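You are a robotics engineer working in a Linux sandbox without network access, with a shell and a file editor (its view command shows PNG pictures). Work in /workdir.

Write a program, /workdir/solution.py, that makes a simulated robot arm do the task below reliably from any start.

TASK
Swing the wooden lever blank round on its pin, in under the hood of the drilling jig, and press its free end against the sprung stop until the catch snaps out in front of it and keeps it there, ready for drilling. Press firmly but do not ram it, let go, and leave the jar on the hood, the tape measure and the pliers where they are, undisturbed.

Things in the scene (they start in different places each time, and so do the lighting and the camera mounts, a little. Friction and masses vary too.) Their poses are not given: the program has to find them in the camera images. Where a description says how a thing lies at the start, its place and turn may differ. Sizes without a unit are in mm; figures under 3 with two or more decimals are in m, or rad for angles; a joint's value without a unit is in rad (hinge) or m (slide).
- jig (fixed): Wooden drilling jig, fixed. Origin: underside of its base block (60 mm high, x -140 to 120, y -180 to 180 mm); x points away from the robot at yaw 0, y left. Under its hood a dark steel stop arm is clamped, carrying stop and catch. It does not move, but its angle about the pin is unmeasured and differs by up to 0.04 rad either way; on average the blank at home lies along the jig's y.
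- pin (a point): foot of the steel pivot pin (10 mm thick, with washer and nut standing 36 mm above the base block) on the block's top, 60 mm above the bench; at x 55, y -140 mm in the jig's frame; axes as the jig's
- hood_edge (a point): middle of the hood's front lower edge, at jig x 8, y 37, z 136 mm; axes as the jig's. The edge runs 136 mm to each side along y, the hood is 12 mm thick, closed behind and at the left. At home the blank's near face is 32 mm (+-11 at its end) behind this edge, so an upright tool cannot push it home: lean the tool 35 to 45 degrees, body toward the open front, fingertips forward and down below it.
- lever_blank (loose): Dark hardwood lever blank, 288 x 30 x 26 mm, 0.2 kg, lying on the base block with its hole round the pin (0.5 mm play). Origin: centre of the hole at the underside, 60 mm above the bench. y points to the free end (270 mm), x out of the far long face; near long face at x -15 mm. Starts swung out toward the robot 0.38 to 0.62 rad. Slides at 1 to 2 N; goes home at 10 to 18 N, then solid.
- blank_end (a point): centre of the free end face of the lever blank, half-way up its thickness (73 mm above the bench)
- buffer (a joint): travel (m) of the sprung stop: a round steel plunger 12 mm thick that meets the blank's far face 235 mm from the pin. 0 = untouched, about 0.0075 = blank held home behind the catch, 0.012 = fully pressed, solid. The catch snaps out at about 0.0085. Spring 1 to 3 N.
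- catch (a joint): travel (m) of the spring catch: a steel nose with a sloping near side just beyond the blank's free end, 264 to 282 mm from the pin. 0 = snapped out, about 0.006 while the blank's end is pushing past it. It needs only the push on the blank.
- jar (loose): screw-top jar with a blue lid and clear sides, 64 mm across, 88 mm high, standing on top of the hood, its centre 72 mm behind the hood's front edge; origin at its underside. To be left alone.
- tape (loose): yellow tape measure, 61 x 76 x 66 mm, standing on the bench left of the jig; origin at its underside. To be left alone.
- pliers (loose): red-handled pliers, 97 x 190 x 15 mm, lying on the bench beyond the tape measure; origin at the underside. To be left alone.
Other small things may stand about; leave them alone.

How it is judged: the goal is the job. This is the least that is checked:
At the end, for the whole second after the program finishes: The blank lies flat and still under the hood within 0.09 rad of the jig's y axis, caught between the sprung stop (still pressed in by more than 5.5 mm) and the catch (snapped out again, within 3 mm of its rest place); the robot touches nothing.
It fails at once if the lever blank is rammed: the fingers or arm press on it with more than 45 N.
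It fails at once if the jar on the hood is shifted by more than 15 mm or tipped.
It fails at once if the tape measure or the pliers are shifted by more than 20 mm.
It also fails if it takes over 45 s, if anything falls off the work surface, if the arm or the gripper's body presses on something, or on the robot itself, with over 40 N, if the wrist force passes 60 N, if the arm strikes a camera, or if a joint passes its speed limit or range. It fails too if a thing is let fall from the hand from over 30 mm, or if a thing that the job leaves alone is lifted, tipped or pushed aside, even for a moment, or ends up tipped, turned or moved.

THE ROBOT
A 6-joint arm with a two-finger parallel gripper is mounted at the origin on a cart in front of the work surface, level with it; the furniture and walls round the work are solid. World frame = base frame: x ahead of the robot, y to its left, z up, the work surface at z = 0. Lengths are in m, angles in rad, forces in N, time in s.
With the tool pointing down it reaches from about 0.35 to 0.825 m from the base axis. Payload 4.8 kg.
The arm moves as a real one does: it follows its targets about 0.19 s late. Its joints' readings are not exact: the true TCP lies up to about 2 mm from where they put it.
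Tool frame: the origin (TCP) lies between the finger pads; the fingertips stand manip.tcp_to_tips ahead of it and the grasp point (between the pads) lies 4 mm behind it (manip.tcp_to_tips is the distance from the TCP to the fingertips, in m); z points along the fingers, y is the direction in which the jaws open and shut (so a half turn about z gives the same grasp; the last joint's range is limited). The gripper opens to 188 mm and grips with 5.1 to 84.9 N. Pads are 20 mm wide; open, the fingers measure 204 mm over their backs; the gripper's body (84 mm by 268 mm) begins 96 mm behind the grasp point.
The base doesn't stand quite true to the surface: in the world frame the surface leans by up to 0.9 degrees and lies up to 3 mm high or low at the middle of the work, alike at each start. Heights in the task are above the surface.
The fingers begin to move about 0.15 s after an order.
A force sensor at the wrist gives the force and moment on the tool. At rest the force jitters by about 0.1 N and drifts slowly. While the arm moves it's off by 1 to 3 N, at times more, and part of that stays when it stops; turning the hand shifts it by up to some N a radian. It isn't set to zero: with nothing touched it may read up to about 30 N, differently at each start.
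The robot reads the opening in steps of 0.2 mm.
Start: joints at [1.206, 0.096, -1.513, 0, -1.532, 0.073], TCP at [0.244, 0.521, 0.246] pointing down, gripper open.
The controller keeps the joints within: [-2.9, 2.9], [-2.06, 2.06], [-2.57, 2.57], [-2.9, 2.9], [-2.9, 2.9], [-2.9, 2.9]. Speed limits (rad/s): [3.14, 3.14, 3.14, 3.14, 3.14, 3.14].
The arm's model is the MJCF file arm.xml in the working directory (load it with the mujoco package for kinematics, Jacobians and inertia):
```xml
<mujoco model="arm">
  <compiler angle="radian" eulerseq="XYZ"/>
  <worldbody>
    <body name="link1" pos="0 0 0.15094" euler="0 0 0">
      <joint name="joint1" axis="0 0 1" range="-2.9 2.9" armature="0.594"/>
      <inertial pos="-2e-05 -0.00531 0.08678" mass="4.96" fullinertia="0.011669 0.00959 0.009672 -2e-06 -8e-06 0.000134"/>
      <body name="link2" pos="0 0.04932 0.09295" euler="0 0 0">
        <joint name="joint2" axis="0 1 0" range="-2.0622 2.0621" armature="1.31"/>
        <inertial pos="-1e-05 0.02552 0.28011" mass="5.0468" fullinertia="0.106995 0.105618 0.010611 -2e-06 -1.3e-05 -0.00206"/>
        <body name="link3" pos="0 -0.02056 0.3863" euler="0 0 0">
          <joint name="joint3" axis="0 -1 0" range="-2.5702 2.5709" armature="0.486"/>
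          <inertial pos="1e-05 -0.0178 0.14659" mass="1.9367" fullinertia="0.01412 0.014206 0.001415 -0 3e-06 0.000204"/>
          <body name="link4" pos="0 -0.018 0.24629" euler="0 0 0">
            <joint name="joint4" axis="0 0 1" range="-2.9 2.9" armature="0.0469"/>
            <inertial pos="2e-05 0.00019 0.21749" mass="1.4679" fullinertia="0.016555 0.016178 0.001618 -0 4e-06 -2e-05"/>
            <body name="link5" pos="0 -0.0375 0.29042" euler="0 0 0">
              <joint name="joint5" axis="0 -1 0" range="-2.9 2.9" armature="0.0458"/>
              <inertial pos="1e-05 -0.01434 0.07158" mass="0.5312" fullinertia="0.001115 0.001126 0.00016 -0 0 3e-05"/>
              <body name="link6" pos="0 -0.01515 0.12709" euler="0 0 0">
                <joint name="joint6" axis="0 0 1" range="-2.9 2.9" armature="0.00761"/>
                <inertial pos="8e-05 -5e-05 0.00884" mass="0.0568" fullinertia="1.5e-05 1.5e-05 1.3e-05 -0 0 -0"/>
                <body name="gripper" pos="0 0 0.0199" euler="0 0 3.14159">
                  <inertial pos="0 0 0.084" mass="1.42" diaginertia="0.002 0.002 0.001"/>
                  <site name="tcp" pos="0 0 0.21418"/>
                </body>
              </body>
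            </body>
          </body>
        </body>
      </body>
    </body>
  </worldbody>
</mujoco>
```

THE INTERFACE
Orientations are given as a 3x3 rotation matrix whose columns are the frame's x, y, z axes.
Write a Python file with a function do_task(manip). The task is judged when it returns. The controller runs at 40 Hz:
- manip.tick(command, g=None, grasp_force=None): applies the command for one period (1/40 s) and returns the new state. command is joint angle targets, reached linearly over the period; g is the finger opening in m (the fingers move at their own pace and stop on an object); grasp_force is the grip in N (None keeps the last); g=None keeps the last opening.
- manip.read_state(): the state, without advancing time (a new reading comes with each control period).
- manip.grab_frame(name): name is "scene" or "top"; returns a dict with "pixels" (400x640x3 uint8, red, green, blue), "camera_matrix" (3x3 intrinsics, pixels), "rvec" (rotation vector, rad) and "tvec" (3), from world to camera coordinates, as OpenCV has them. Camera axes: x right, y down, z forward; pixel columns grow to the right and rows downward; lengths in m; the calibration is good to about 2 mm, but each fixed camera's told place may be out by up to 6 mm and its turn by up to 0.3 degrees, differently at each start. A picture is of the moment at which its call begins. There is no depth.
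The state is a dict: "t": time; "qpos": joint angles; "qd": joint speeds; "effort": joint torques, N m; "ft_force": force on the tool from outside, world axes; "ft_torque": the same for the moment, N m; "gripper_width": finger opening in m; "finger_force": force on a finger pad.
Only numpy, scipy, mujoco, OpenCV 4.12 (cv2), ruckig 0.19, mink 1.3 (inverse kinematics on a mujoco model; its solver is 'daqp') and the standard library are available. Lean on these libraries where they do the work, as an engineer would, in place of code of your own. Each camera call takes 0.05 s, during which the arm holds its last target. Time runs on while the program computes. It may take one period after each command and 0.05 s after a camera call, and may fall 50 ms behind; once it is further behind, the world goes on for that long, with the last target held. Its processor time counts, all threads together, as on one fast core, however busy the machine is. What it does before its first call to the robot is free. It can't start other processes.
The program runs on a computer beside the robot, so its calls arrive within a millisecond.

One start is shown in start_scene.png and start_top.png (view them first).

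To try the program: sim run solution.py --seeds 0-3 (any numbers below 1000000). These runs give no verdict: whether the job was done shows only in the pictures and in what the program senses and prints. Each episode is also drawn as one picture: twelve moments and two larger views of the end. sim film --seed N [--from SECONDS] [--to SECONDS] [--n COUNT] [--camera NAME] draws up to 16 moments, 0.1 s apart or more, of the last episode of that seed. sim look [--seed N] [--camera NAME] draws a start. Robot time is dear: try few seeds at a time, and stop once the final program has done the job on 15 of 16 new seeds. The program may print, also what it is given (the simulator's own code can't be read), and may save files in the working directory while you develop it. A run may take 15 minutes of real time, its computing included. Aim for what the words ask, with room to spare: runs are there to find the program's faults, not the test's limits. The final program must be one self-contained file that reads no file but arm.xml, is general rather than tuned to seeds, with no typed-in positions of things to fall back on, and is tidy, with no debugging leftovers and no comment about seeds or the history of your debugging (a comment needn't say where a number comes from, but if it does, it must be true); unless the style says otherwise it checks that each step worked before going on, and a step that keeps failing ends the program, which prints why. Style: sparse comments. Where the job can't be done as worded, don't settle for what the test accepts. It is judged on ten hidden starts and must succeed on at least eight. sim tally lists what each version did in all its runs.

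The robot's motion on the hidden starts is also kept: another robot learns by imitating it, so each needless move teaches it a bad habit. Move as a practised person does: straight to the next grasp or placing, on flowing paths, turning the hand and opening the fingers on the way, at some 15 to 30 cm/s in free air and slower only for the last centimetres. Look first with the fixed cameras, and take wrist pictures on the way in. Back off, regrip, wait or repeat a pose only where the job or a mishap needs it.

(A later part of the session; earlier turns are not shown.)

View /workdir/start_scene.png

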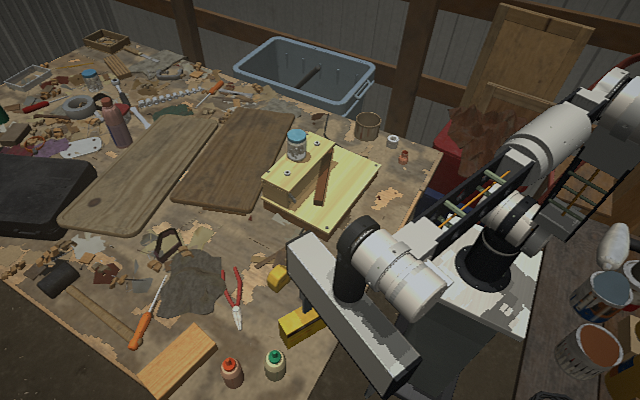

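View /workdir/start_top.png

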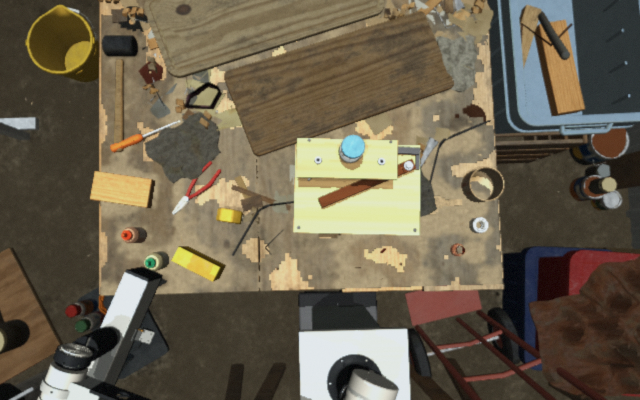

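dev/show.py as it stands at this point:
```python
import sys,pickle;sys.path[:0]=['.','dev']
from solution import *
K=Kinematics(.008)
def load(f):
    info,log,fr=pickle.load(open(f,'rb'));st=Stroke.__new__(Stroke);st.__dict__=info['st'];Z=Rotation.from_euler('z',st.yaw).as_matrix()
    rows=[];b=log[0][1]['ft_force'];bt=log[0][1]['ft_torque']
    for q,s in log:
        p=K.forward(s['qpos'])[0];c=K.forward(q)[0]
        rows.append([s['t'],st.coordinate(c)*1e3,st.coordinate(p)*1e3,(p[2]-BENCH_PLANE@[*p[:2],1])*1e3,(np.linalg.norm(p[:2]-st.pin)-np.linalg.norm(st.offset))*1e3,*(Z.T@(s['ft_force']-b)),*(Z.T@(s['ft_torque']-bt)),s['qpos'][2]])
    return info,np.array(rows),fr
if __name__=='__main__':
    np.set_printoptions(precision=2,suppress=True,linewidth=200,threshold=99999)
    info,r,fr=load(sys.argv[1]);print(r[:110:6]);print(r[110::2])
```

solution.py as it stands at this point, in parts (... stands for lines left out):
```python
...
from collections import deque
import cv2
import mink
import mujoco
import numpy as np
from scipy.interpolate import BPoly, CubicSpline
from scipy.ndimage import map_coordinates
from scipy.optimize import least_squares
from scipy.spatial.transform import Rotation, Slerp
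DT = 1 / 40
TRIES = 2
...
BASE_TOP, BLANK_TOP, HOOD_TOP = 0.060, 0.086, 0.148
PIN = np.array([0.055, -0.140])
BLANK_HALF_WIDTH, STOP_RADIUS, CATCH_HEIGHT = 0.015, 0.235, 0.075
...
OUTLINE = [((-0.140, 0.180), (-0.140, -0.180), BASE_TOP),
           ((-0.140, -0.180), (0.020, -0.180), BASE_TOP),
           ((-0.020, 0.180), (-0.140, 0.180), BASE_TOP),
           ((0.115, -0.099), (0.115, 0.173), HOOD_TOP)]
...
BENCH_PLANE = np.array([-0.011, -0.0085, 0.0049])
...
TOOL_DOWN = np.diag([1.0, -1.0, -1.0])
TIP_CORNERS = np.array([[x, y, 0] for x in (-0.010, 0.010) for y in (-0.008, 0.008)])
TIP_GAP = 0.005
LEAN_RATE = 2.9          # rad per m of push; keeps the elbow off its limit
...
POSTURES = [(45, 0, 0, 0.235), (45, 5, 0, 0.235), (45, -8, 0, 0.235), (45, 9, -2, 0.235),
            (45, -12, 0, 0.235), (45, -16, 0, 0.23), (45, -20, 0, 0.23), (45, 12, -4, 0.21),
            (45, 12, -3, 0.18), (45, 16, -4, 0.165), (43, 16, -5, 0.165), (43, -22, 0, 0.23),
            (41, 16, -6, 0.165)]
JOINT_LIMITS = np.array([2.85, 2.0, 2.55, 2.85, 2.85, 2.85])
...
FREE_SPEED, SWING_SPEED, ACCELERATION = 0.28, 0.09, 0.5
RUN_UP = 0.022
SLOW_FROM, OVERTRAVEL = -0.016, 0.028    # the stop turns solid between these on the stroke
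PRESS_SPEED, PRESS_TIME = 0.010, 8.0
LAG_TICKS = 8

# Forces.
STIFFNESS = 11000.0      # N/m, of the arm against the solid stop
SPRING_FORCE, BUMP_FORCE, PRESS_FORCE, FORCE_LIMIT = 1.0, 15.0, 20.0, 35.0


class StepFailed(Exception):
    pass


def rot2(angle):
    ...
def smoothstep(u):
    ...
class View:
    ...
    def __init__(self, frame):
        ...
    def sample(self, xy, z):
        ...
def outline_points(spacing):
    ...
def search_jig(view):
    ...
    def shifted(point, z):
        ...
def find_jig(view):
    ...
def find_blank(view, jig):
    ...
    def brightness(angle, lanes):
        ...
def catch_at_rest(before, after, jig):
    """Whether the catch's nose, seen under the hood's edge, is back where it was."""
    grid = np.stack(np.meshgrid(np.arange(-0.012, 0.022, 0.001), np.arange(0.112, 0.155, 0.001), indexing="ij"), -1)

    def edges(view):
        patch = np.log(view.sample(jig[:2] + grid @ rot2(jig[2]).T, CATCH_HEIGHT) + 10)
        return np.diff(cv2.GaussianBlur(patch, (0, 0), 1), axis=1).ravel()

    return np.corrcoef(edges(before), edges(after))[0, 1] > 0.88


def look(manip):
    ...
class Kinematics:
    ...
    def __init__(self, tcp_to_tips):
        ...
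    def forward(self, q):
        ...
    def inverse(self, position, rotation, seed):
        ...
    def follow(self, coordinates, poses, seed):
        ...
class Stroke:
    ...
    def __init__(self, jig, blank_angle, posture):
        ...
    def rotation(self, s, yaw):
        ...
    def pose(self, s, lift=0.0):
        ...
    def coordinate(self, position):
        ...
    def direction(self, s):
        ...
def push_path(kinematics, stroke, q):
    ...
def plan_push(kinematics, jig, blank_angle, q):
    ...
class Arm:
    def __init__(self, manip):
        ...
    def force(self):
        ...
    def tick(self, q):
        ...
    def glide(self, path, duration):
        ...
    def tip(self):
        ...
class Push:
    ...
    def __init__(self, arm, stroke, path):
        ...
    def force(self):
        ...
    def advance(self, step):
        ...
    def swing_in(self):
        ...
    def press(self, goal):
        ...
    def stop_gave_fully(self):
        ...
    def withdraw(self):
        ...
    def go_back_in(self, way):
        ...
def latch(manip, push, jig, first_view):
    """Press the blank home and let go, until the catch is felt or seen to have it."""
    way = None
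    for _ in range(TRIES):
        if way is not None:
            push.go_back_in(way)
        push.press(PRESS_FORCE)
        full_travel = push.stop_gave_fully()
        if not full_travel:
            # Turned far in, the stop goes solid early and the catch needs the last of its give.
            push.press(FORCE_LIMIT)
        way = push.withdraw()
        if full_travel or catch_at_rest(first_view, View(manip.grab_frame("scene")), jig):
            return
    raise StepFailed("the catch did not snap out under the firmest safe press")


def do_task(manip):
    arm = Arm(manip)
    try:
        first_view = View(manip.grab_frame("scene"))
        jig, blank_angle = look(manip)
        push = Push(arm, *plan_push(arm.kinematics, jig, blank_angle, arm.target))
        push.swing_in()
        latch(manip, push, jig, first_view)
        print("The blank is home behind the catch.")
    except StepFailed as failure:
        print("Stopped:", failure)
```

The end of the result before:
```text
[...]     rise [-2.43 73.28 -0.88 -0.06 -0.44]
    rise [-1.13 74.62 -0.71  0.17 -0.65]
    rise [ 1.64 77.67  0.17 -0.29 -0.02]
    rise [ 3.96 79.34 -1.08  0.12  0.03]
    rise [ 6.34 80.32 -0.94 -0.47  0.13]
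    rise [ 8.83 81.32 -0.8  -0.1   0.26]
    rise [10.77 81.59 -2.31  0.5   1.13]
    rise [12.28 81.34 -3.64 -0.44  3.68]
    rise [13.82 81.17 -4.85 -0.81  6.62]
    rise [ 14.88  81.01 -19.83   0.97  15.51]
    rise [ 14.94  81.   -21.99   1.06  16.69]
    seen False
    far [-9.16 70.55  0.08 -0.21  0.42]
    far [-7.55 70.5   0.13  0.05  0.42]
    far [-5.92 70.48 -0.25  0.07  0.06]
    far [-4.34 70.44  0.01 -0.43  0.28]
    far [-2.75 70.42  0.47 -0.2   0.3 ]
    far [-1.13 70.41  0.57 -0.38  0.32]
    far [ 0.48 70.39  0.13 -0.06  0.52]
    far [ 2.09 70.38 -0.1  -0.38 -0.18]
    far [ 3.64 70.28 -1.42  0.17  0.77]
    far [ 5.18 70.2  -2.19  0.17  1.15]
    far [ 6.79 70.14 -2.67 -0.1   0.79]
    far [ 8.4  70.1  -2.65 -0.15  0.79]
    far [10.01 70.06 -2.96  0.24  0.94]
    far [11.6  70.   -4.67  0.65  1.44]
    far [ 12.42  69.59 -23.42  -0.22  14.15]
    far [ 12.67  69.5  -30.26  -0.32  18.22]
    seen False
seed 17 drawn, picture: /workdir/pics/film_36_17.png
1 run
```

```bash
cd /workdir; cat > dev/exp.txt <<'E'

def latch(manip,push,jig,first):
    np.set_printoptions(precision=2,suppress=True,linewidth=200)
    arm,st=push.arm,push.stroke
    u=np.linspace(-.02,.02,41);push.path=arm.kinematics.follow(u,[st.pose(x,np.interp(x,[-.016,-.008,.005,.013],[0,-.003,-.003,.005])) for x in u],arm.target)
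    n=len(manip.log);push.press(18)
    for q,s in manip.log[n+70::4]+manip.log[-1:]:
        p=arm.kinematics.forward(s['qpos'])[0];print(np.r_[st.coordinate(p)*1e3,p[2]*1e3,s['ft_force']-arm.bias])
    s=push.s;arm.glide(lambda k:push.path(s-.006*k),.4);push.s-=.006
    push.withdraw();print('seen',catch_at_rest(first,View(manip.grab_frame('scene')),jig))
E
cat solution.py dev/wrap.txt dev/exp.txt | sed 's#dev/log_#dev/exp_#; s/print("The blank is home.*/pass/' > dev/exp.py; sim run dev/exp.py --seeds 17
```

```text
seed 17: ran (11.6 s)
  peaks (forces smoothed over 0.04 s; joint_speed as a share of its limit): {'wrist_N': 23.05, 'joint_speed': 0.28}
  printed:
    jig [ 0.553 -0.099 -0.053] 0.54 [45.  0.] 0.235
    [-1.2  67.43 -1.3   0.67 -0.36]
    [-0.25 67.41 -0.57  0.05 -0.62]
    [ 0.72 67.41 -0.58  0.2  -0.84]
    [ 1.72 67.42 -0.77  0.34 -0.33]
    [ 2.72 67.46 -0.79  0.3  -0.4 ]
    [ 3.72 67.47 -0.51  1.17 -0.53]
    [ 4.49 67.38 -1.51  0.56 -0.29]
    [ 5.22 67.7  -1.39  0.61 -1.17]
    [ 6.04 68.36 -1.57  0.54 -1.2 ]
    [ 6.95 69.21 -1.84 -0.09 -1.72]
    [ 7.79 70.   -1.92  0.69 -1.77]
    [ 8.61 70.78 -1.97  1.04 -1.46]
    [ 9.49 71.61 -1.98  0.93 -1.65]
    [10.37 72.44 -2.33  1.41 -1.54]
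    [11.2  73.25 -2.57  1.71 -1.72]
    [12.24 73.98 -3.57  2.2  -1.4 ]
    [ 12.79  73.8  -11.73   4.64   0.67]
    [ 13.08  73.66 -18.07   6.29   3.17]
    seen False
seed 17 drawn, picture: /workdir/pics/film_37_17.png
1 run
```

```bash
cd /workdir; python - <<'E'
s=open('solution.py').read()
s=s.replace("1.0, 15.0, 20.0, 35.0","1.0, 15.0, 20.0, 33.0")
s=s.replace('''        full_travel = push.stop_gave_fully()
        if not full_travel:
            # Turned far in, the stop goes solid early and the catch needs the last of its give.
''','''        felt = push.stop_gave_fully()
        if not felt:
            # With its arm turned far in, the stop goes solid early, at about where the catch snaps.
''').replace('''        if full_travel or catch_at_rest(first_view, View(manip.grab_frame("scene")), jig):
            return
    raise StepFailed("the catch did not snap out under the firmest safe press")''','''        seen = catch_at_rest(first_view, View(manip.grab_frame("scene")), jig)
        if felt or seen:
            print(f"The blank is home (stop's full travel felt: {felt}; catch seen snapped out: {seen}).")
            return
    raise StepFailed("the stop did not give far enough for the catch to snap out, even pressed firmly")''').replace('''        print("The blank is home behind the catch.")
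''','')
s=s.replace('''    grid = np.stack(np.meshgrid(np.arange(-0.012, 0.022, 0.001), np.arange(0.112, 0.155, 0.001), indexing="ij"), -1)
''','''    xs, ys = np.arange(-0.012, 0.022, 0.001), np.arange(0.112, 0.155, 0.001)
    grid = np.stack(np.meshgrid(xs, ys, indexing="ij"), -1)
''')
open('solution.py','w').write(s)
E
cat solution.py; python - <<'E'
import sys,glob;sys.path[:0]=['/workdir','/workdir/dev']
from show import *
np.set_printoptions(precision=1,suppress=True,linewidth=200)
for f in sorted(glob.glob('dev/log_*')):
    info,r,fr=load(f);n=info['n0'];print(f,'min z before',r[:n,3].min().round(1),'after',r[n:,3].min().round(1))
info,log,_=pickle.load(open('dev/old/log_468_42.p','rb'))
for i in range(60,250,15):print(log[i][1]['qpos'],(log[i][1]['qpos']-log[i-7][0])*1e3,log[i][1]['effort'])
E
```

```text
"""Swing the lever blank in under the jig's hood with the shut fingers and press it home."""
from collections import deque

import cv2
import mink
import mujoco
import numpy as np
from scipy.interpolate import BPoly, CubicSpline
from scipy.ndimage import map_coordinates
from scipy.optimize import least_squares
from scipy.spatial.transform import Rotation, Slerp

DT = 1 / 40
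TRIES = 2

# The jig, in its own frame.
BASE_TOP, BLANK_TOP, HOOD_TOP = 0.060, 0.086, 0.148
PIN = np.array([0.055, -0.140])
BLANK_HALF_WIDTH, STOP_RADIUS, CATCH_HEIGHT = 0.015, 0.235, 0.075
# Edges seen from above: start, end (wood on the left) and height.
OUTLINE = [((-0.140, 0.180), (-0.140, -0.180), BASE_TOP),
           ((-0.140, -0.180), (0.020, -0.180), BASE_TOP),
           ((-0.020, 0.180), (-0.140, 0.180), BASE_TOP),
           ((0.115, -0.099), (0.115, 0.173), HOOD_TOP)]
# Lean of the bench in the arm's frame, measured by touch: z = a x + b y + c.
BENCH_PLANE = np.array([-0.011, -0.0085, 0.0049])

# The hand.
TOOL_DOWN = np.diag([1.0, -1.0, -1.0])
TIP_CORNERS = np.array([[x, y, 0] for x in (-0.010, 0.010) for y in (-0.008, 0.008)])
TIP_GAP = 0.005
LEAN_RATE = 2.9          # rad per m of push; keeps the elbow off its limit
# Forward lean, sideways roll, spin (degrees) and distance of the push from the pin, best first.
# A near jig folds the elbow to its limit unless the hand rolls; spin and distance then keep
# the low end of the gripper's body off the hood.
POSTURES = [(45, 0, 0, 0.235), (45, 5, 0, 0.235), (45, -8, 0, 0.235), (45, 9, -2, 0.235),
            (45, -12, 0, 0.235), (45, -16, 0, 0.23), (45, -20, 0, 0.23), (45, 12, -4, 0.21),
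            (45, 12, -3, 0.18), (45, 16, -4, 0.165), (43, 16, -5, 0.165), (43, -22, 0, 0.23),
            (41, 16, -6, 0.165)]
JOINT_LIMITS = np.array([2.85, 2.0, 2.55, 2.85, 2.85, 2.85])

# The motion.
FREE_SPEED, SWING_SPEED, ACCELERATION = 0.28, 0.09, 0.5
RUN_UP = 0.022
SLOW_FROM, OVERTRAVEL = -0.016, 0.028    # the stop turns solid between these on the stroke
PRESS_SPEED, PRESS_TIME = 0.010, 8.0
LAG_TICKS = 8

# Forces.
STIFFNESS = 11000.0      # N/m, of the arm against the solid stop
SPRING_FORCE, BUMP_FORCE, PRESS_FORCE, FORCE_LIMIT = 1.0, 15.0, 20.0, 33.0


class StepFailed(Exception):
    pass


def rot2(angle):
    c, s = np.cos(angle), np.sin(angle)
    return np.array([[c, -s], [s, c]])


def smoothstep(u):
    u = np.clip(u, 0, 1)
    return u * u * (3 - 2 * u)


class View:
    """A picture whose brightness can be read at points of the world."""

    def __init__(self, frame):
        self.grey = cv2.cvtColor(frame["pixels"], cv2.COLOR_RGB2GRAY).astype(np.float32)
        turn = cv2.Rodrigues(np.asarray(frame["rvec"], float))[0]
        self.projection = frame["camera_matrix"] @ np.column_stack([turn, frame["tvec"]])

    def sample(self, xy, z):
        p = self.projection
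        h = xy @ p[:, :2].T + np.multiply.outer(z, p[:, 2]) + p[:, 3]
        return map_coordinates(self.grey, [h[..., 1] / h[..., 2], h[..., 0] / h[..., 2]],
                               order=1, mode="nearest")


def outline_points(spacing):
    points, normals, heights = [], [], []
    for start, end, z in OUTLINE:
        length = np.linalg.norm(np.subtract(end, start))
        along = np.subtract(end, start) / length
        for s in np.arange(0.01, length - 0.005, spacing):
            points.append(start + s * along)
            normals.append(rot2(np.pi / 2) @ along)
            heights.append(z)
    return np.array(points), np.array(normals), np.array(heights)


def search_jig(view):
    """The (x, y, yaw) on a coarse grid at which the outline is most clearly brighter inside."""
    cell, margin = 0.005, 50
    xs, ys = np.arange(0.1, 1.1, cell), np.arange(-0.6, 0.6, cell)
    grid = np.stack(np.meshgrid(xs, ys, indexing="ij"), -1)
    planes = {z: cv2.GaussianBlur(view.sample(grid, z), (0, 0), 0.8) for z in (BASE_TOP, HOOD_TOP)}
    nx, ny = len(xs) - 2 * margin, len(ys) - 2 * margin

    def shifted(point, z):
        i, j = np.rint(point / cell + margin).astype(int)
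        return planes[z][i:i + nx, j:j + ny]

    points, normals, heights = outline_points(0.025)
    found = []
    for yaw in np.arange(-0.7, 0.71, 0.035):
        score = sum(np.clip(shifted(p + 0.007 * n, z) - shifted(p - 0.007 * n, z), -40, 40)
                    for p, n, z in zip(points @ rot2(yaw).T, normals @ rot2(yaw).T, heights))
        i, j = np.unravel_index(score.argmax(), score.shape)
        found.append((score[i, j], xs[i + margin], ys[j + margin], yaw))
    return np.array(max(found)[1:])


def find_jig(view):
    pose = search_jig(view)
    points, normals, heights = outline_points(0.008)
    for reach in (0.012, 0.006):
        offsets = np.arange(-reach, reach, 0.0005)
        p, n = points @ rot2(pose[2]).T + pose[:2], normals @ rot2(pose[2]).T
        across = p[:, None] + offsets[:, None] * n[:, None]
        contrast = (view.sample(across + 0.002 * n[:, None], heights[:, None])
                    - view.sample(across - 0.002 * n[:, None], heights[:, None]))
        edge = p + offsets[contrast.argmax(1), None] * n
        fit = least_squares(lambda v: ((points @ rot2(v[2]).T + v[:2] - edge) * n).sum(1),
                            pose, loss="cauchy", f_scale=0.001)
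        pose = fit.x
    if np.mean((abs(fit.fun) < 0.003) & (contrast.max(1) > 5)) < 0.55:
        raise StepFailed("the jig's outline was not found")
    return pose


def find_blank(view, jig):
    """The angle by which the blank is swung out: a dark strip that points at the pin."""
    pin = jig[:2] + rot2(jig[2]) @ PIN

    def brightness(angle, lanes):
        strip = np.array([[x, y] for x in lanes for y in np.arange(0.19, 0.262, 0.006)])
        return view.sample(pin + strip @ rot2(jig[2] + angle).T, BLANK_TOP).mean()

    angles = np.arange(0.25, 0.8, 0.005)
    ratios = [brightness(a, (-0.012, -0.006, 0, 0.006, 0.012)) / brightness(a, (-0.02, 0.02))
              for a in angles]
    if min(ratios) > 0.85:
        raise StepFailed("the blank was not found in front of the hood")
    return angles[np.argmin(ratios)]


def catch_at_rest(before, after, jig):
    """Whether the catch's nose, seen under the hood's edge, is back where it was."""
    xs, ys = np.arange(-0.012, 0.022, 0.001), np.arange(0.112, 0.155, 0.001)
    grid = np.stack(np.meshgrid(xs, ys, indexing="ij"), -1)

    def edges(view):
        patch = np.log(view.sample(jig[:2] + grid @ rot2(jig[2]).T, CATCH_HEIGHT) + 10)
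        return np.diff(cv2.GaussianBlur(patch, (0, 0), 1), axis=1).ravel()

    return np.corrcoef(edges(before), edges(after))[0, 1] > 0.88


def look(manip):
    for tries_left in reversed(range(TRIES)):
        view = View(manip.grab_frame("top"))
        try:
            jig = find_jig(view)
            return jig, find_blank(view, jig)
        except StepFailed:
            if not tries_left:
                raise


class Kinematics:
    """Poses of the point between the fingertips."""

    def __init__(self, tcp_to_tips):
        model = mujoco.MjModel.from_xml_path("arm.xml")
        model.site("tcp").pos[2] += tcp_to_tips
        model.site("tcp").sameframe[:] = 0
        self.configuration = mink.Configuration(model)
        self.task = mink.FrameTask("tcp", "site", position_cost=1.0, orientation_cost=0.3, lm_damping=0.1)

    def forward(self, q):
        self.configuration.update(q)
        site = self.configuration.data.site("tcp")
        return site.xpos.copy(), site.xmat.reshape(3, 3).copy()

    def inverse(self, position, rotation, seed):
        """Joint angles near the seed, or None if the pose is out of reach."""
        self.configuration.update(seed)
        self.task.set_target(mink.SE3.from_rotation_and_translation(mink.SO3.from_matrix(rotation), position))
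        for _ in range(30):
            step = mink.solve_ik(self.configuration, [self.task], 1.0, "daqp", damping=1e-8, limits=[])
            self.configuration.integrate_inplace(step, 1.0)
            if abs(step).max() < 2e-3:
                q = self.configuration.q
                return q if np.all(abs(q) < JOINT_LIMITS) else None
        return None

    def follow(self, coordinates, poses, seed):
        """A joint spline through the poses, or None if one is out of reach."""
        joints = []
        for position, rotation in poses:
            seed = self.inverse(position, rotation, seed)
            if seed is None:
                return None
            joints.append(seed)
        return CubicSpline(coordinates, joints)


class Stroke:
    """The fingertips' arc about the pin. Its coordinate is in m, 0 at the blank's average home."""

    def __init__(self, jig, blank_angle, posture):
        self.lean, self.roll, self.spin = np.radians(posture[:3])
        self.radius, self.yaw = posture[3], jig[2]
        self.pin = jig[:2] + rot2(jig[2]) @ PIN
        self.start = -blank_angle * self.radius - RUN_UP
        corners = TIP_CORNERS @ self.rotation(0.01, yaw=0).T
        self.offset = np.array([-BLANK_HALF_WIDTH - corners[:, 0].max(), self.radius])
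        self.height = BASE_TOP + TIP_GAP - corners[:, 2].min()

    def rotation(self, s, yaw):
        lean = self.lean - LEAN_RATE * (0.008 - s)
        turn = Rotation.from_euler("Z", yaw) * Rotation.from_euler("YXZ", [-lean, self.roll, self.spin])
        return turn.as_matrix() @ TOOL_DOWN

    def pose(self, s, lift=0.0):
        xy = self.pin + rot2(self.yaw - s / self.radius) @ self.offset
        return np.r_[xy, self.height + lift + BENCH_PLANE @ [*xy, 1]], self.rotation(s, self.yaw)

    def coordinate(self, position):
        x, y = rot2(-self.yaw) @ (position[:2] - self.pin)
        return self.radius * (np.arctan2(x, y) - np.arctan2(*self.offset))

    def direction(self, s):
        return np.r_[rot2(self.yaw - s / self.radius)[:, 0], 0]


def push_path(kinematics, stroke, q):
    """Joints, by length of path, from q down in front of the blank and on along the stroke."""
    start, start_rotation = kinematics.forward(q)
    land, land_rotation = stroke.pose(stroke.start)
    behind = land - 0.035 * stroke.direction(stroke.start)
    ahead = np.r_[(2 * start[:2] + behind[:2]) / 3, start[2]]
    bezier = BPoly(np.array([start, ahead, behind + [0, 0, 0.16], behind, land])[:, None], [0, 1])
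    curve = bezier(np.linspace(0, 1, 25))
    length = np.r_[0, np.cumsum(np.linalg.norm(np.diff(curve, axis=0), axis=1))]
    turn = Slerp([0, 1], Rotation.from_matrix([start_rotation, land_rotation]))
    poses = list(zip(curve, turn(smoothstep(length / length[-1])).as_matrix()))
    arc = np.linspace(stroke.start, OVERTRAVEL, 25)[1:]
    return kinematics.follow(np.r_[length - length[-1] + stroke.start, arc],
                             poses + [stroke.pose(s) for s in arc], q)


def plan_push(kinematics, jig, blank_angle, q):
    for posture in POSTURES:
        stroke = Stroke(jig, blank_angle, posture)
        path = push_path(kinematics, stroke, q)
        if path is not None:
            return stroke, path
    raise StepFailed("the jig is out of the leaning hand's reach")


class Arm:
    def __init__(self, manip):
        self.manip = manip
        self.kinematics = Kinematics(manip.tcp_to_tips)
        self.state = manip.read_state()
        self.target = np.array(self.state["qpos"])
        self.bias = np.array(self.state["ft_force"])

    def force(self):
        return self.state["ft_force"] - self.bias

    def tick(self, q):
        self.target = q
        self.state = self.manip.tick(q, g=0.0, grasp_force=20.0)

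    def glide(self, path, duration):
        """Run through path(0..1) and let the arm catch up."""
        ticks = round(duration / DT)
        for k in smoothstep(np.arange(1, ticks + LAG_TICKS) / ticks):
            self.tick(path(k))

    def tip(self):
        return self.kinematics.forward(self.state["qpos"])[0]


class Push:
    """The hand's progress along the planned path, and what it felt on the stroke."""

    def __init__(self, arm, stroke, path):
        self.arm, self.stroke, self.path = arm, stroke, path
        self.s = path.x[0]
        self.sent = deque([self.s], maxlen=LAG_TICKS)
        self.felt = []

    def force(self):
        return -self.arm.force() @ self.stroke.direction(self.s)

    def advance(self, step):
        self.s += step
        self.sent.append(self.s)
        self.arm.tick(self.path(self.s))
        if self.s < self.stroke.start:
            self.arm.bias += 0.15 * self.arm.force()
        else:
            self.felt.append((self.stroke.coordinate(self.arm.tip()), self.force()))

    def swing_in(self):
        """Come down in front of the blank and sweep it to where the stop may begin to be solid."""
        speed = 0.0
        while self.s < SLOW_FROM:
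            speed = min(FREE_SPEED, speed + ACCELERATION * DT,
                        np.sqrt(SWING_SPEED ** 2 + ACCELERATION * max(0, self.stroke.start - 0.02 - self.s)),
                        np.sqrt(PRESS_SPEED ** 2 + 0.4 * ACCELERATION * (SLOW_FROM - self.s)))
            self.advance(speed * DT)
            if np.linalg.norm(self.arm.force()) > BUMP_FORCE:
                if self.s > SLOW_FROM - 0.005:
                    return
                self.arm.glide(lambda k: self.path(max(self.path.x[0], self.s - 0.06 * k)), 0.6)
                raise StepFailed("the hand met something before the blank was near the stop")

    def press(self, goal):
        """Press up to the goal, counting the force that the arm's lag has yet to deliver."""
        for _ in range(round(PRESS_TIME / DT)):
            to_goal, to_limit = goal - self.force(), FORCE_LIMIT - np.linalg.norm(self.arm.force())
            if min(to_goal, to_limit) < 0 or self.s >= OVERTRAVEL:
                return
            room = min(to_goal + 7, to_limit + 2) / STIFFNESS - (self.s - self.sent[0])
            self.advance(np.clip(0.5 * room, -PRESS_SPEED * DT, PRESS_SPEED * DT))

    def stop_gave_fully(self):
        """Whether the stop's spring already bore on the blank 10 mm before it turned solid."""
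        reached, force = np.array(self.felt).T
        short = (reached[-1] - reached) * STOP_RADIUS / self.stroke.radius
        sprung, free = force[(short > 0.010) & (short < 0.012)], force[(short > 0.016) & (short < 0.024)]
        return (force[-1] > 0.9 * PRESS_FORCE and min(len(sprung), len(free)) > 0
                and sprung.mean() - free.mean() > SPRING_FORCE)

    def withdraw(self):
        """Draw the fingers back and up from under the hood; returns the way taken."""
        u = np.linspace(0, 1, 10)
        poses = [self.stroke.pose(self.s - 0.085 * k, lift=0.03 * k * (2 - k)) for k in u]
        way = self.arm.kinematics.follow(u, poses, self.arm.target)
        if way is None:
            way = CubicSpline(u, self.path(self.s - 0.085 * u))
        self.arm.glide(way, 0.9)
        return way

    def go_back_in(self, way):
        self.s -= 0.025
        self.sent, self.felt = deque([self.s], maxlen=LAG_TICKS), []
        drop = self.path(self.s) - way(0.3)
        self.arm.glide(lambda k: way(1 - 0.7 * k) + k * drop, 0.8)
        self.arm.bias += self.arm.force()


def latch(manip, push, jig, first_view):
    """Press the blank home and let go, until the catch is felt or seen to have it."""
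    way = None
    for _ in range(TRIES):
        if way is not None:
            push.go_back_in(way)
        push.press(PRESS_FORCE)
        felt = push.stop_gave_fully()
        if not felt:
            # With its arm turned far in, the stop goes solid early, at about where the catch snaps.
            push.press(FORCE_LIMIT)
        way = push.withdraw()
        seen = catch_at_rest(first_view, View(manip.grab_frame("scene")), jig)
        if felt or seen:
            print(f"The blank is home (stop's full travel felt: {felt}; catch seen snapped out: {seen}).")
            return
    raise StepFailed("the stop did not give far enough for the catch to snap out, even pressed firmly")


def do_task(manip):
    arm = Arm(manip)
    try:
        first_view = View(manip.grab_frame("scene"))
        jig, blank_angle = look(manip)
        push = Push(arm, *plan_push(arm.kinematics, jig, blank_angle, arm.target))
        push.swing_in()
        latch(manip, push, jig, first_view)
    except StepFailed as failure:
        print("Stopped:", failure)
dev/log_521_56.p min z before 71.2 after 68.9
dev/log_527_41.p min z before 71.2 after 69.8
dev/log_547_46.p min z before 71.5 after 69.2
dev/log_552_53.p min z before 71.5 after 69.4
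dev/log_571_39.p min z before 71.3 after 68.8
[ 0.7 -0.7 -2.2  0.1 -1.4  0. ] [ -1.4  -1.2   4.3   1.6 -10.3  -3.5] [-5.5 -7.4 14.8  0.1  1.8 -0.2]
[ 0.3 -0.9 -2.3  0.2 -1.3 -0.1] [  2.1  -3.8   4.7   0.3 -10.6  -3.5] [-5.  -1.8 15.2  0.5  2.2 -0.1]
[-0.1 -0.9 -2.4  0.3 -1.3 -0.3] [ 6.1 -8.7  3.5 -5.9 -9.7 -2.9] [-4.1 18.8 15.   0.9  2.4 -0.1]
[-0.3 -0.8 -2.5  0.4 -1.2 -0.5] [ -0.  -13.9   2.3 -10.8  -8.6  -1.4] [-3.6 14.6 15.2  1.5  1.8 -0.1]
[-0.4 -0.7 -2.5  0.5 -1.1 -0.6] [ -1.1 -12.9   2.2 -10.5 -10.    1.9] [-3.5 11.2 14.7  1.7  1.6 -0.2]
[-0.3 -0.6 -2.5  0.6 -1.  -0.6] [-3.5 -2.2 -0.2  0.4 -1.3 -2.4] [ 4.1  0.1 14.4  1.5  1.7 -0.1]
[-0.3 -0.6 -2.5  0.6 -0.9 -0.7] [-2.8  0.7  1.2 -2.  -3.9 -1.2] [ 4.1  9.1 14.9  1.7  2.  -0.3]
[-0.3 -0.6 -2.5  0.7 -0.8 -0.7] [-1.6 -0.6  0.5 -3.  -2.   2.3] [ 5.5  8.1 15.   2.4  1.8 -0.2]
[-0.3 -0.6 -2.5  0.7 -0.7 -0.8] [ 0.  -0.2  0.  -0.4 -0.6  2.5] [ 4.9  7.7 15.1  2.   1.8 -0.2]
[-0.3 -0.6 -2.5  0.8 -0.7 -0.8] [ 0.   0.  -0.1  0.   0.   0.3] [ 4.8  7.5 15.2  2.1  1.8 -0.1]
[-0.3 -0.6 -2.5  0.8 -0.7 -0.8] [-0.1 -0.  -0.4  0.   0.1  0. ] [ 5.1  7.5 16.3  2.2  1.7 -0.1]
[-0.3 -0.6 -2.5  0.8 -0.7 -0.8] [-0.1 -0.1 -0.9 -0.2 -0.2 -0.1] [ 5.3  7.9 19.   2.2  1.7 -0.1]
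[-0.3 -0.6 -2.5  0.8 -0.7 -0.9] [-0.4 -0.3 -1.5  0.2 -0.2 -0.2] [ 5.9  8.7 22.3  2.2  1.8 -0.1]
```

```bash
cd /workdir; sim run solution.py --seeds 100-115
```

```text
seed 100: ran (9.75 s)
  peaks (forces smoothed over 0.04 s; joint_speed as a share of its limit): {'wrist_N': 24.66, 'joint_speed': 0.36}
  printed:
    The blank is home (stop's full travel felt: True; catch seen snapped out: True).
seed 101: ran (9.62 s)
  peaks (forces smoothed over 0.04 s; joint_speed as a share of its limit): {'wrist_N': 24.5, 'joint_speed': 0.27}
  printed:
    The blank is home (stop's full travel felt: True; catch seen snapped out: True).
seed 102: ran (8.5 s)
  peaks (forces smoothed over 0.04 s; joint_speed as a share of its limit): {'wrist_N': 27.32, 'joint_speed': 0.29}
  printed:
    The blank is home (stop's full travel felt: True; catch seen snapped out: False).
seed 103: ran (10.15 s, 0.05 s of it while the program computed)
  peaks (forces smoothed over 0.04 s; joint_speed as a share of its limit): {'wrist_N': 26.2, 'joint_speed': 0.25}
  printed:
    The blank is home (stop's full travel felt: True; catch seen snapped out: True).
seed 104: ran (9.72 s)
  peaks (forces smoothed over 0.04 s; joint_speed as a share of its limit): {'wrist_N': 23.42, 'joint_speed': 0.37}
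  printed:
    The blank is home (stop's full travel felt: True; catch seen snapped out: False).
seed 105: ran (9.17 s)
  peaks (forces smoothed over 0.04 s; joint_speed as a share of its limit): {'wrist_N': 26.06, 'joint_speed': 0.36}
  printed:
    The blank is home (stop's full travel felt: True; catch seen snapped out: True).
seed 106: ran (8.97 s)
  peaks (forces smoothed over 0.04 s; joint_speed as a share of its limit): {'wrist_N': 24.71, 'joint_speed': 0.26}
  printed:
    The blank is home (stop's full travel felt: True; catch seen snapped out: True).
seed 107: ran (15.17 s)
  peaks (forces smoothed over 0.04 s; joint_speed as a share of its limit): {'wrist_N': 35.28, 'joint_speed': 0.25}
  printed:
    Stopped: the stop did not give far enough for the catch to snap out, even pressed firmly
seed 108: ran (9.92 s)
  peaks (forces smoothed over 0.04 s; joint_speed as a share of its limit): {'wrist_N': 24.89, 'joint_speed': 0.39}
  printed:
    The blank is home (stop's full travel felt: True; catch seen snapped out: True).
seed 109: ran (9.47 s)
  peaks (forces smoothed over 0.04 s; joint_speed as a share of its limit): {'wrist_N': 25.58, 'joint_speed': 0.36}
  printed:
    The blank is home (stop's full travel felt: True; catch seen snapped out: True).
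seed 110: ran (15.97 s)
  peaks (forces smoothed over 0.04 s; joint_speed as a share of its limit): {'wrist_N': 35.33, 'joint_speed': 0.48}
  printed:
    Stopped: the stop did not give far enough for the catch to snap out, even pressed firmly
seed 111: ran (15.6 s)
  peaks (forces smoothed over 0.04 s; joint_speed as a share of its limit): {'wrist_N': 34.61, 'joint_speed': 0.27}
  printed:
    Stopped: the stop did not give far enough for the catch to snap out, even pressed firmly
seed 112: ran (8.45 s)
  peaks (forces smoothed over 0.04 s; joint_speed as a share of its limit): {'wrist_N': 26.45, 'joint_speed': 0.29}
  printed:
    The blank is home (stop's full travel felt: True; catch seen snapped out: True).
seed 113: ran (9.22 s)
  peaks (forces smoothed over 0.04 s; joint_speed as a share of its limit): {'wrist_N': 26.4, 'joint_speed': 0.25}
  printed:
    The blank is home (stop's full travel felt: True; catch seen snapped out: True).
seed 114: ran (10.55 s)
  peaks (forces smoothed over 0.04 s; joint_speed as a share of its limit): {'wrist_N': 26.09, 'joint_speed': 0.26}
  printed:
    The blank is home (stop's full travel felt: True; catch seen snapped out: True).
seed 115: ran (10.52 s)
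  peaks (forces smoothed over 0.04 s; joint_speed as a share of its limit): {'wrist_N': 23.71, 'joint_speed': 0.25}
  printed:
    The blank is home (stop's full travel felt: True; catch seen snapped out: True).
seed 100 drawn, picture: /workdir/pics/film_53_100.png
seed 101 drawn, picture: /workdir/pics/film_53_101.png
seed 102 drawn, picture: /workdir/pics/film_53_102.png
seed 103 drawn, picture: /workdir/pics/film_53_103.png
seed 104 drawn, picture: /workdir/pics/film_53_104.png
seed 105 drawn, picture: /workdir/pics/film_53_105.png
seed 106 drawn, picture: /workdir/pics/film_53_106.png
seed 107 drawn, picture: /workdir/pics/film_53_107.png
seed 108 drawn, picture: /workdir/pics/film_53_108.png
seed 109 drawn, picture: /workdir/pics/film_53_109.png
seed 110 drawn, picture: /workdir/pics/film_53_110.png
seed 111 drawn, picture: /workdir/pics/film_53_111.png
seed 112 drawn, picture: /workdir/pics/film_53_112.png
seed 113 drawn, picture: /workdir/pics/film_53_113.png
seed 114 drawn, picture: /workdir/pics/film_53_114.png
seed 115 drawn, picture: /workdir/pics/film_53_115.png
16 run
```

```bash
cd /workdir; for s in 102 104 107 110 111; do sim film --seed $s --from 0 --to 20 --n 2 --camera scene; done; python - <<'E'
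import cv2,glob,numpy as np,os
R=[]
for s in (102,104,107,110,111):
    a=cv2.imread(max(glob.glob('pics/part_*_%d.png'%s),key=os.path.getmtime));w=a.shape[1]//2
    R.append(np.vstack([cv2.resize(a[165:275,o+230:o+340],(400,400),interpolation=cv2.INTER_CUBIC) for o in(0,w)]))
cv2.imwrite('/tmp/z.png',np.hstack(R))
E
```

View /tmp/z.png

View /workdir/pics/film_53_110.png

```text
picture: /workdir/pics/part_1_102.png
picture: /workdir/pics/part_2_104.png
picture: /workdir/pics/part_3_107.png
picture: /workdir/pics/part_4_110.png
picture: /workdir/pics/part_5_111.png
```

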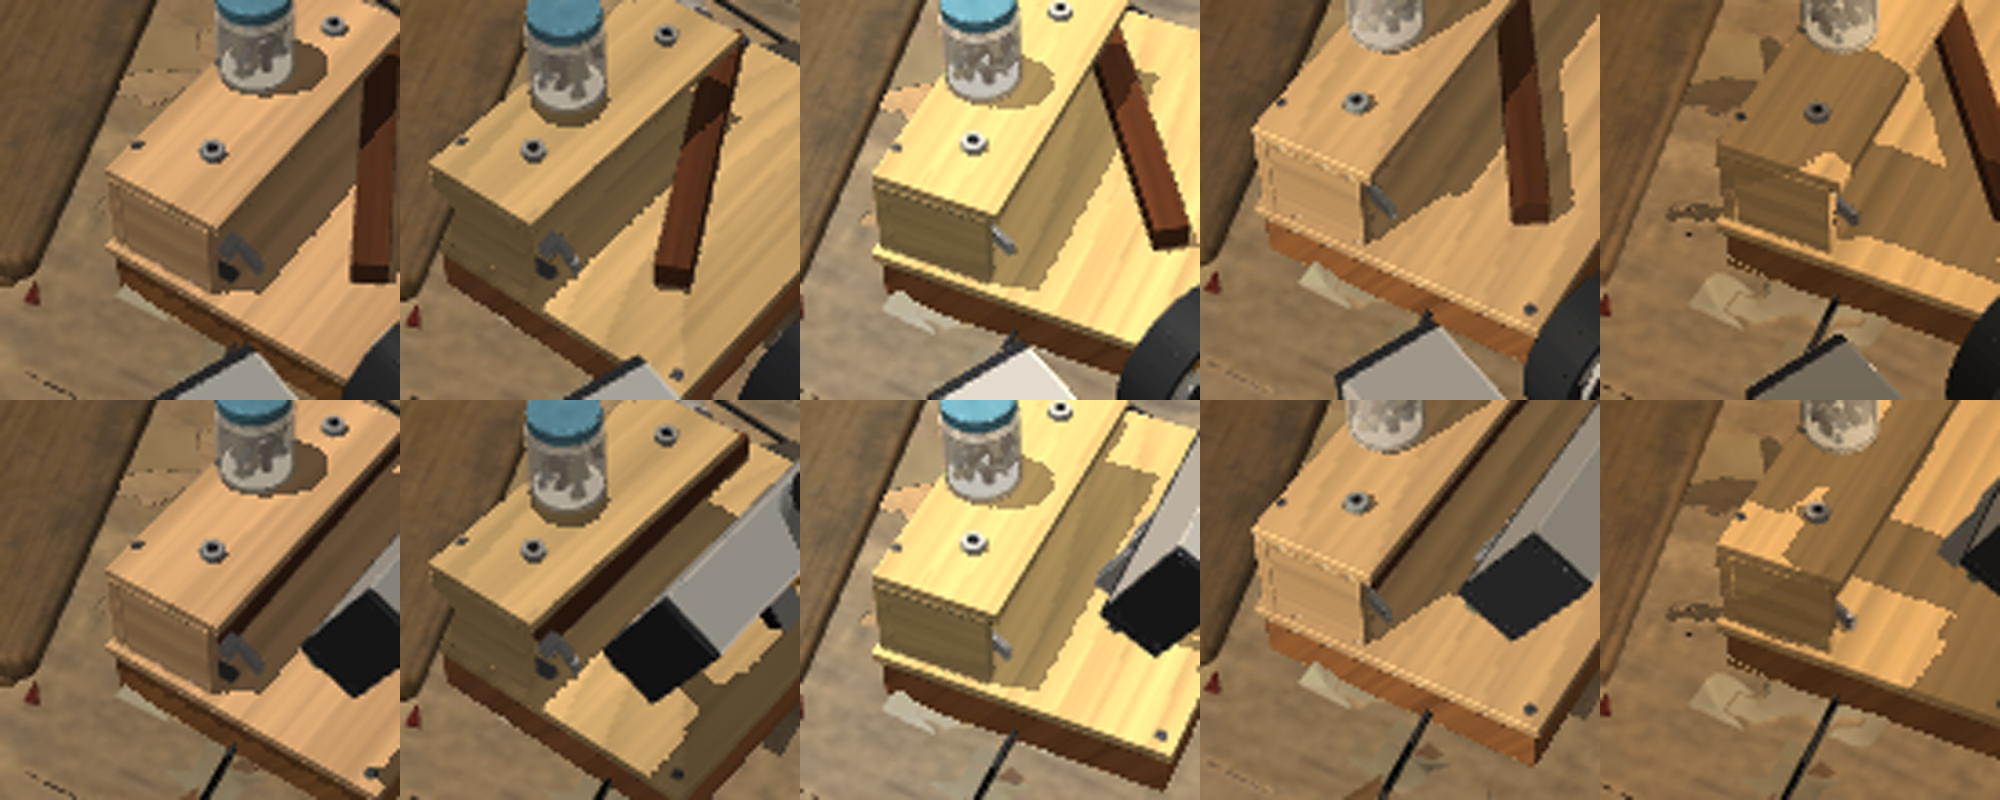

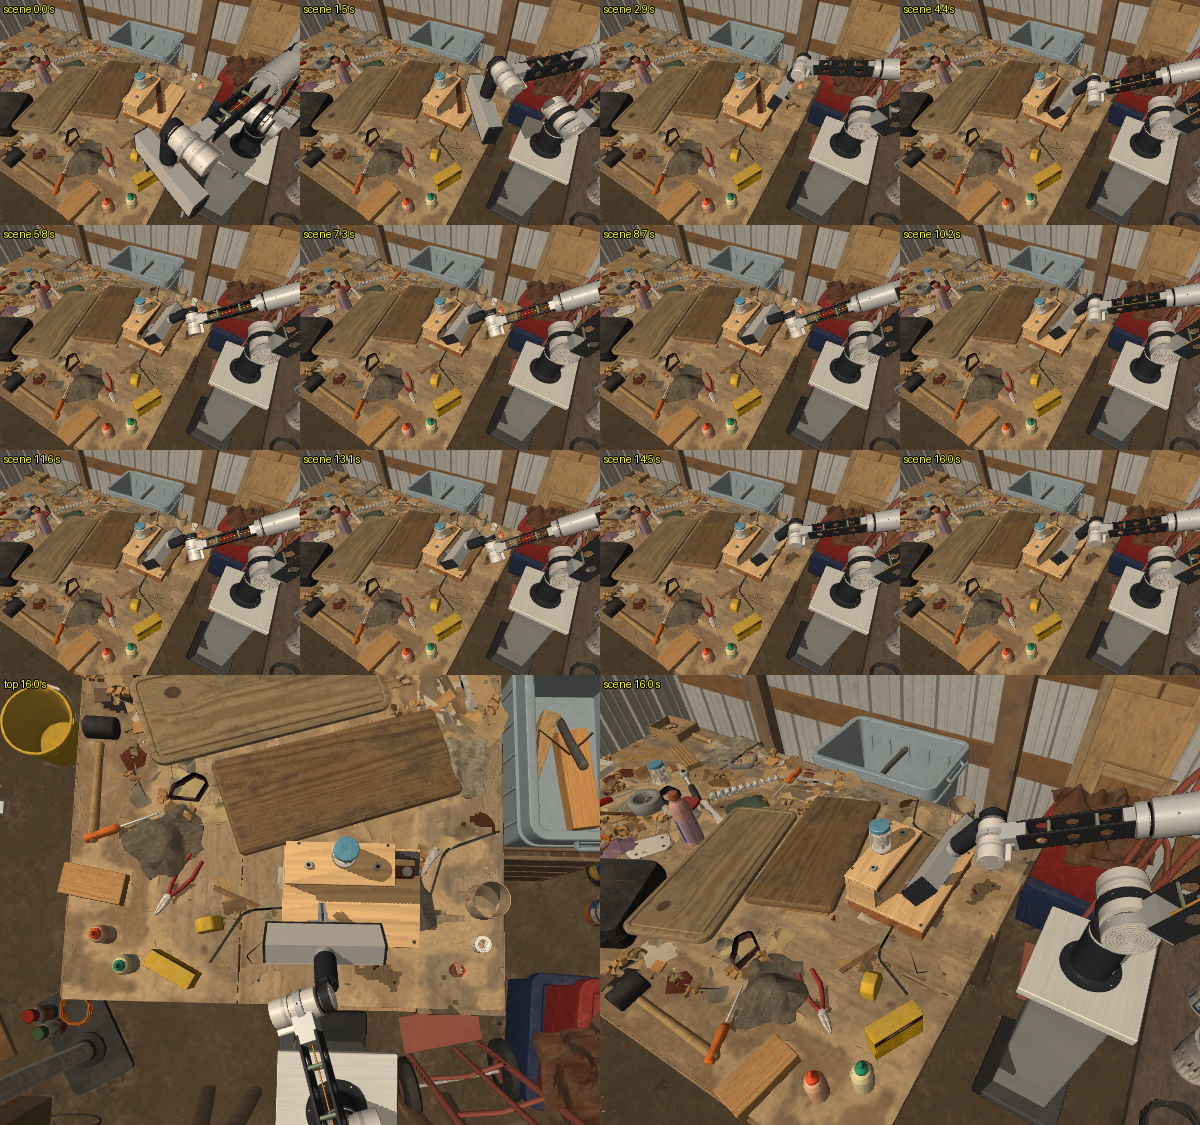

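```bash
cd /workdir; for s in $(seq 100 115); do sim film --seed $s --from 0 --to 20 --n 2 --camera top >/dev/null; done; python - <<'E'
import cv2,glob,numpy as np,os
R=[]
for s in range(100,116):
    a=cv2.imread(max(glob.glob('pics/part_*_%d.png'%s),key=os.path.getmtime));w=a.shape[1]//2
    A,B=a[110:330,40:520],a[110:330,w+40:w+520];d=cv2.absdiff(A,B).max(2)>25
    o=(B*.7).astype(np.uint8);o[d]=(o[d]*.4+[150,0,150]).astype(np.uint8);cv2.putText(o,str(s),(5,20),0,.7,(255,255,255),2);R.append(o)
cv2.imwrite('/tmp/z.png',np.vstack([np.hstack(R[i:i+4]) for i in range(0,16,4)]))
E
sim tally solution.py; rm -rf __pycache__ dev/__pycache__
```

View /tmp/z.png

```text
versions 1-1: 8 runs
version 2, dev/survey.py: 1 runs, on seeds 4; peak wrist force 10 N, highest fall 0 mm, largest shift of a thing to be left alone 0 mm
version 3, dev/logged.py: 1 runs, on seeds 4; peak wrist force 35 N, highest fall 0 mm, largest shift of a thing to be left alone 0 mm
version 4, dev/probed.py: 3 runs, on seeds 0-2; peak wrist force 29 N, highest fall 0 mm, largest shift of a thing to be left alone 0 mm
version 5, dev/probed.py: 4 runs, on seeds 3,5-7; peak wrist force 30 N, highest fall 0 mm, largest shift of a thing to be left alone 0 mm
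version 6, dev/exp.py: 1 runs, on seeds 6; peak wrist force 28 N, highest fall 0 mm, largest shift of a thing to be left alone 0 mm
version 7, dev/exp.py: 1 runs, on seeds 6; peak wrist force 28 N, highest fall 0 mm, largest shift of a thing to be left alone 0 mm
version 8, dev/exp.py: 1 runs, on seeds 6; peak wrist force 43 N, highest fall 0 mm, largest shift of a thing to be left alone 0 mm
version 9, dev/one.py: 10 runs, on seeds 10-19; peak wrist force 29 N, highest fall 0 mm, largest shift of a thing to be left alone 0 mm
version 10, dev/logged.py: 5 runs, on seeds 0,6,12-13,17; peak wrist force 38 N, highest fall 0 mm, largest shift of a thing to be left alone 0 mm
version 11, dev/exp.py: 1 runs, on seeds 17; peak wrist force 47 N, highest fall 0 mm, largest shift of a thing to be left alone 0 mm
version 12, dev/exp.py: 1 runs, on seeds 17; peak wrist force 23 N, highest fall 0 mm, largest shift of a thing to be left alone 0 mm
version 13, solution.py as it stands: 16 runs, on seeds 100-115; peak wrist force 35 N, highest fall 0 mm, largest shift of a thing to be left alone 0 mm
```

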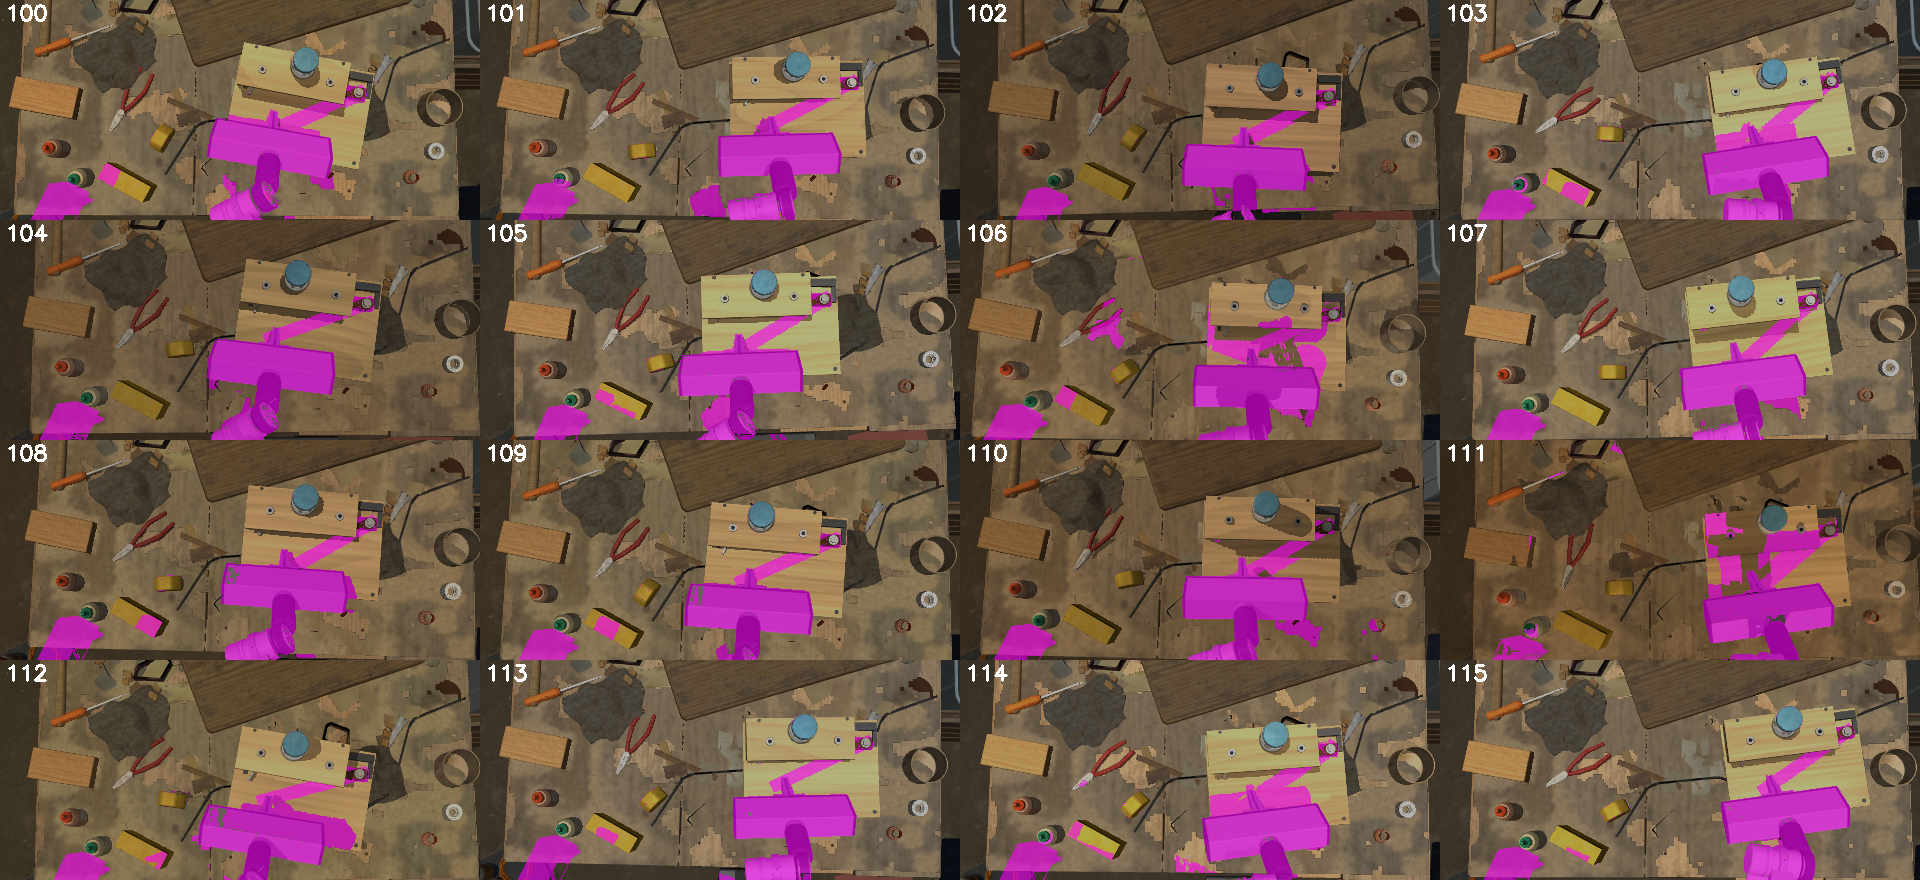

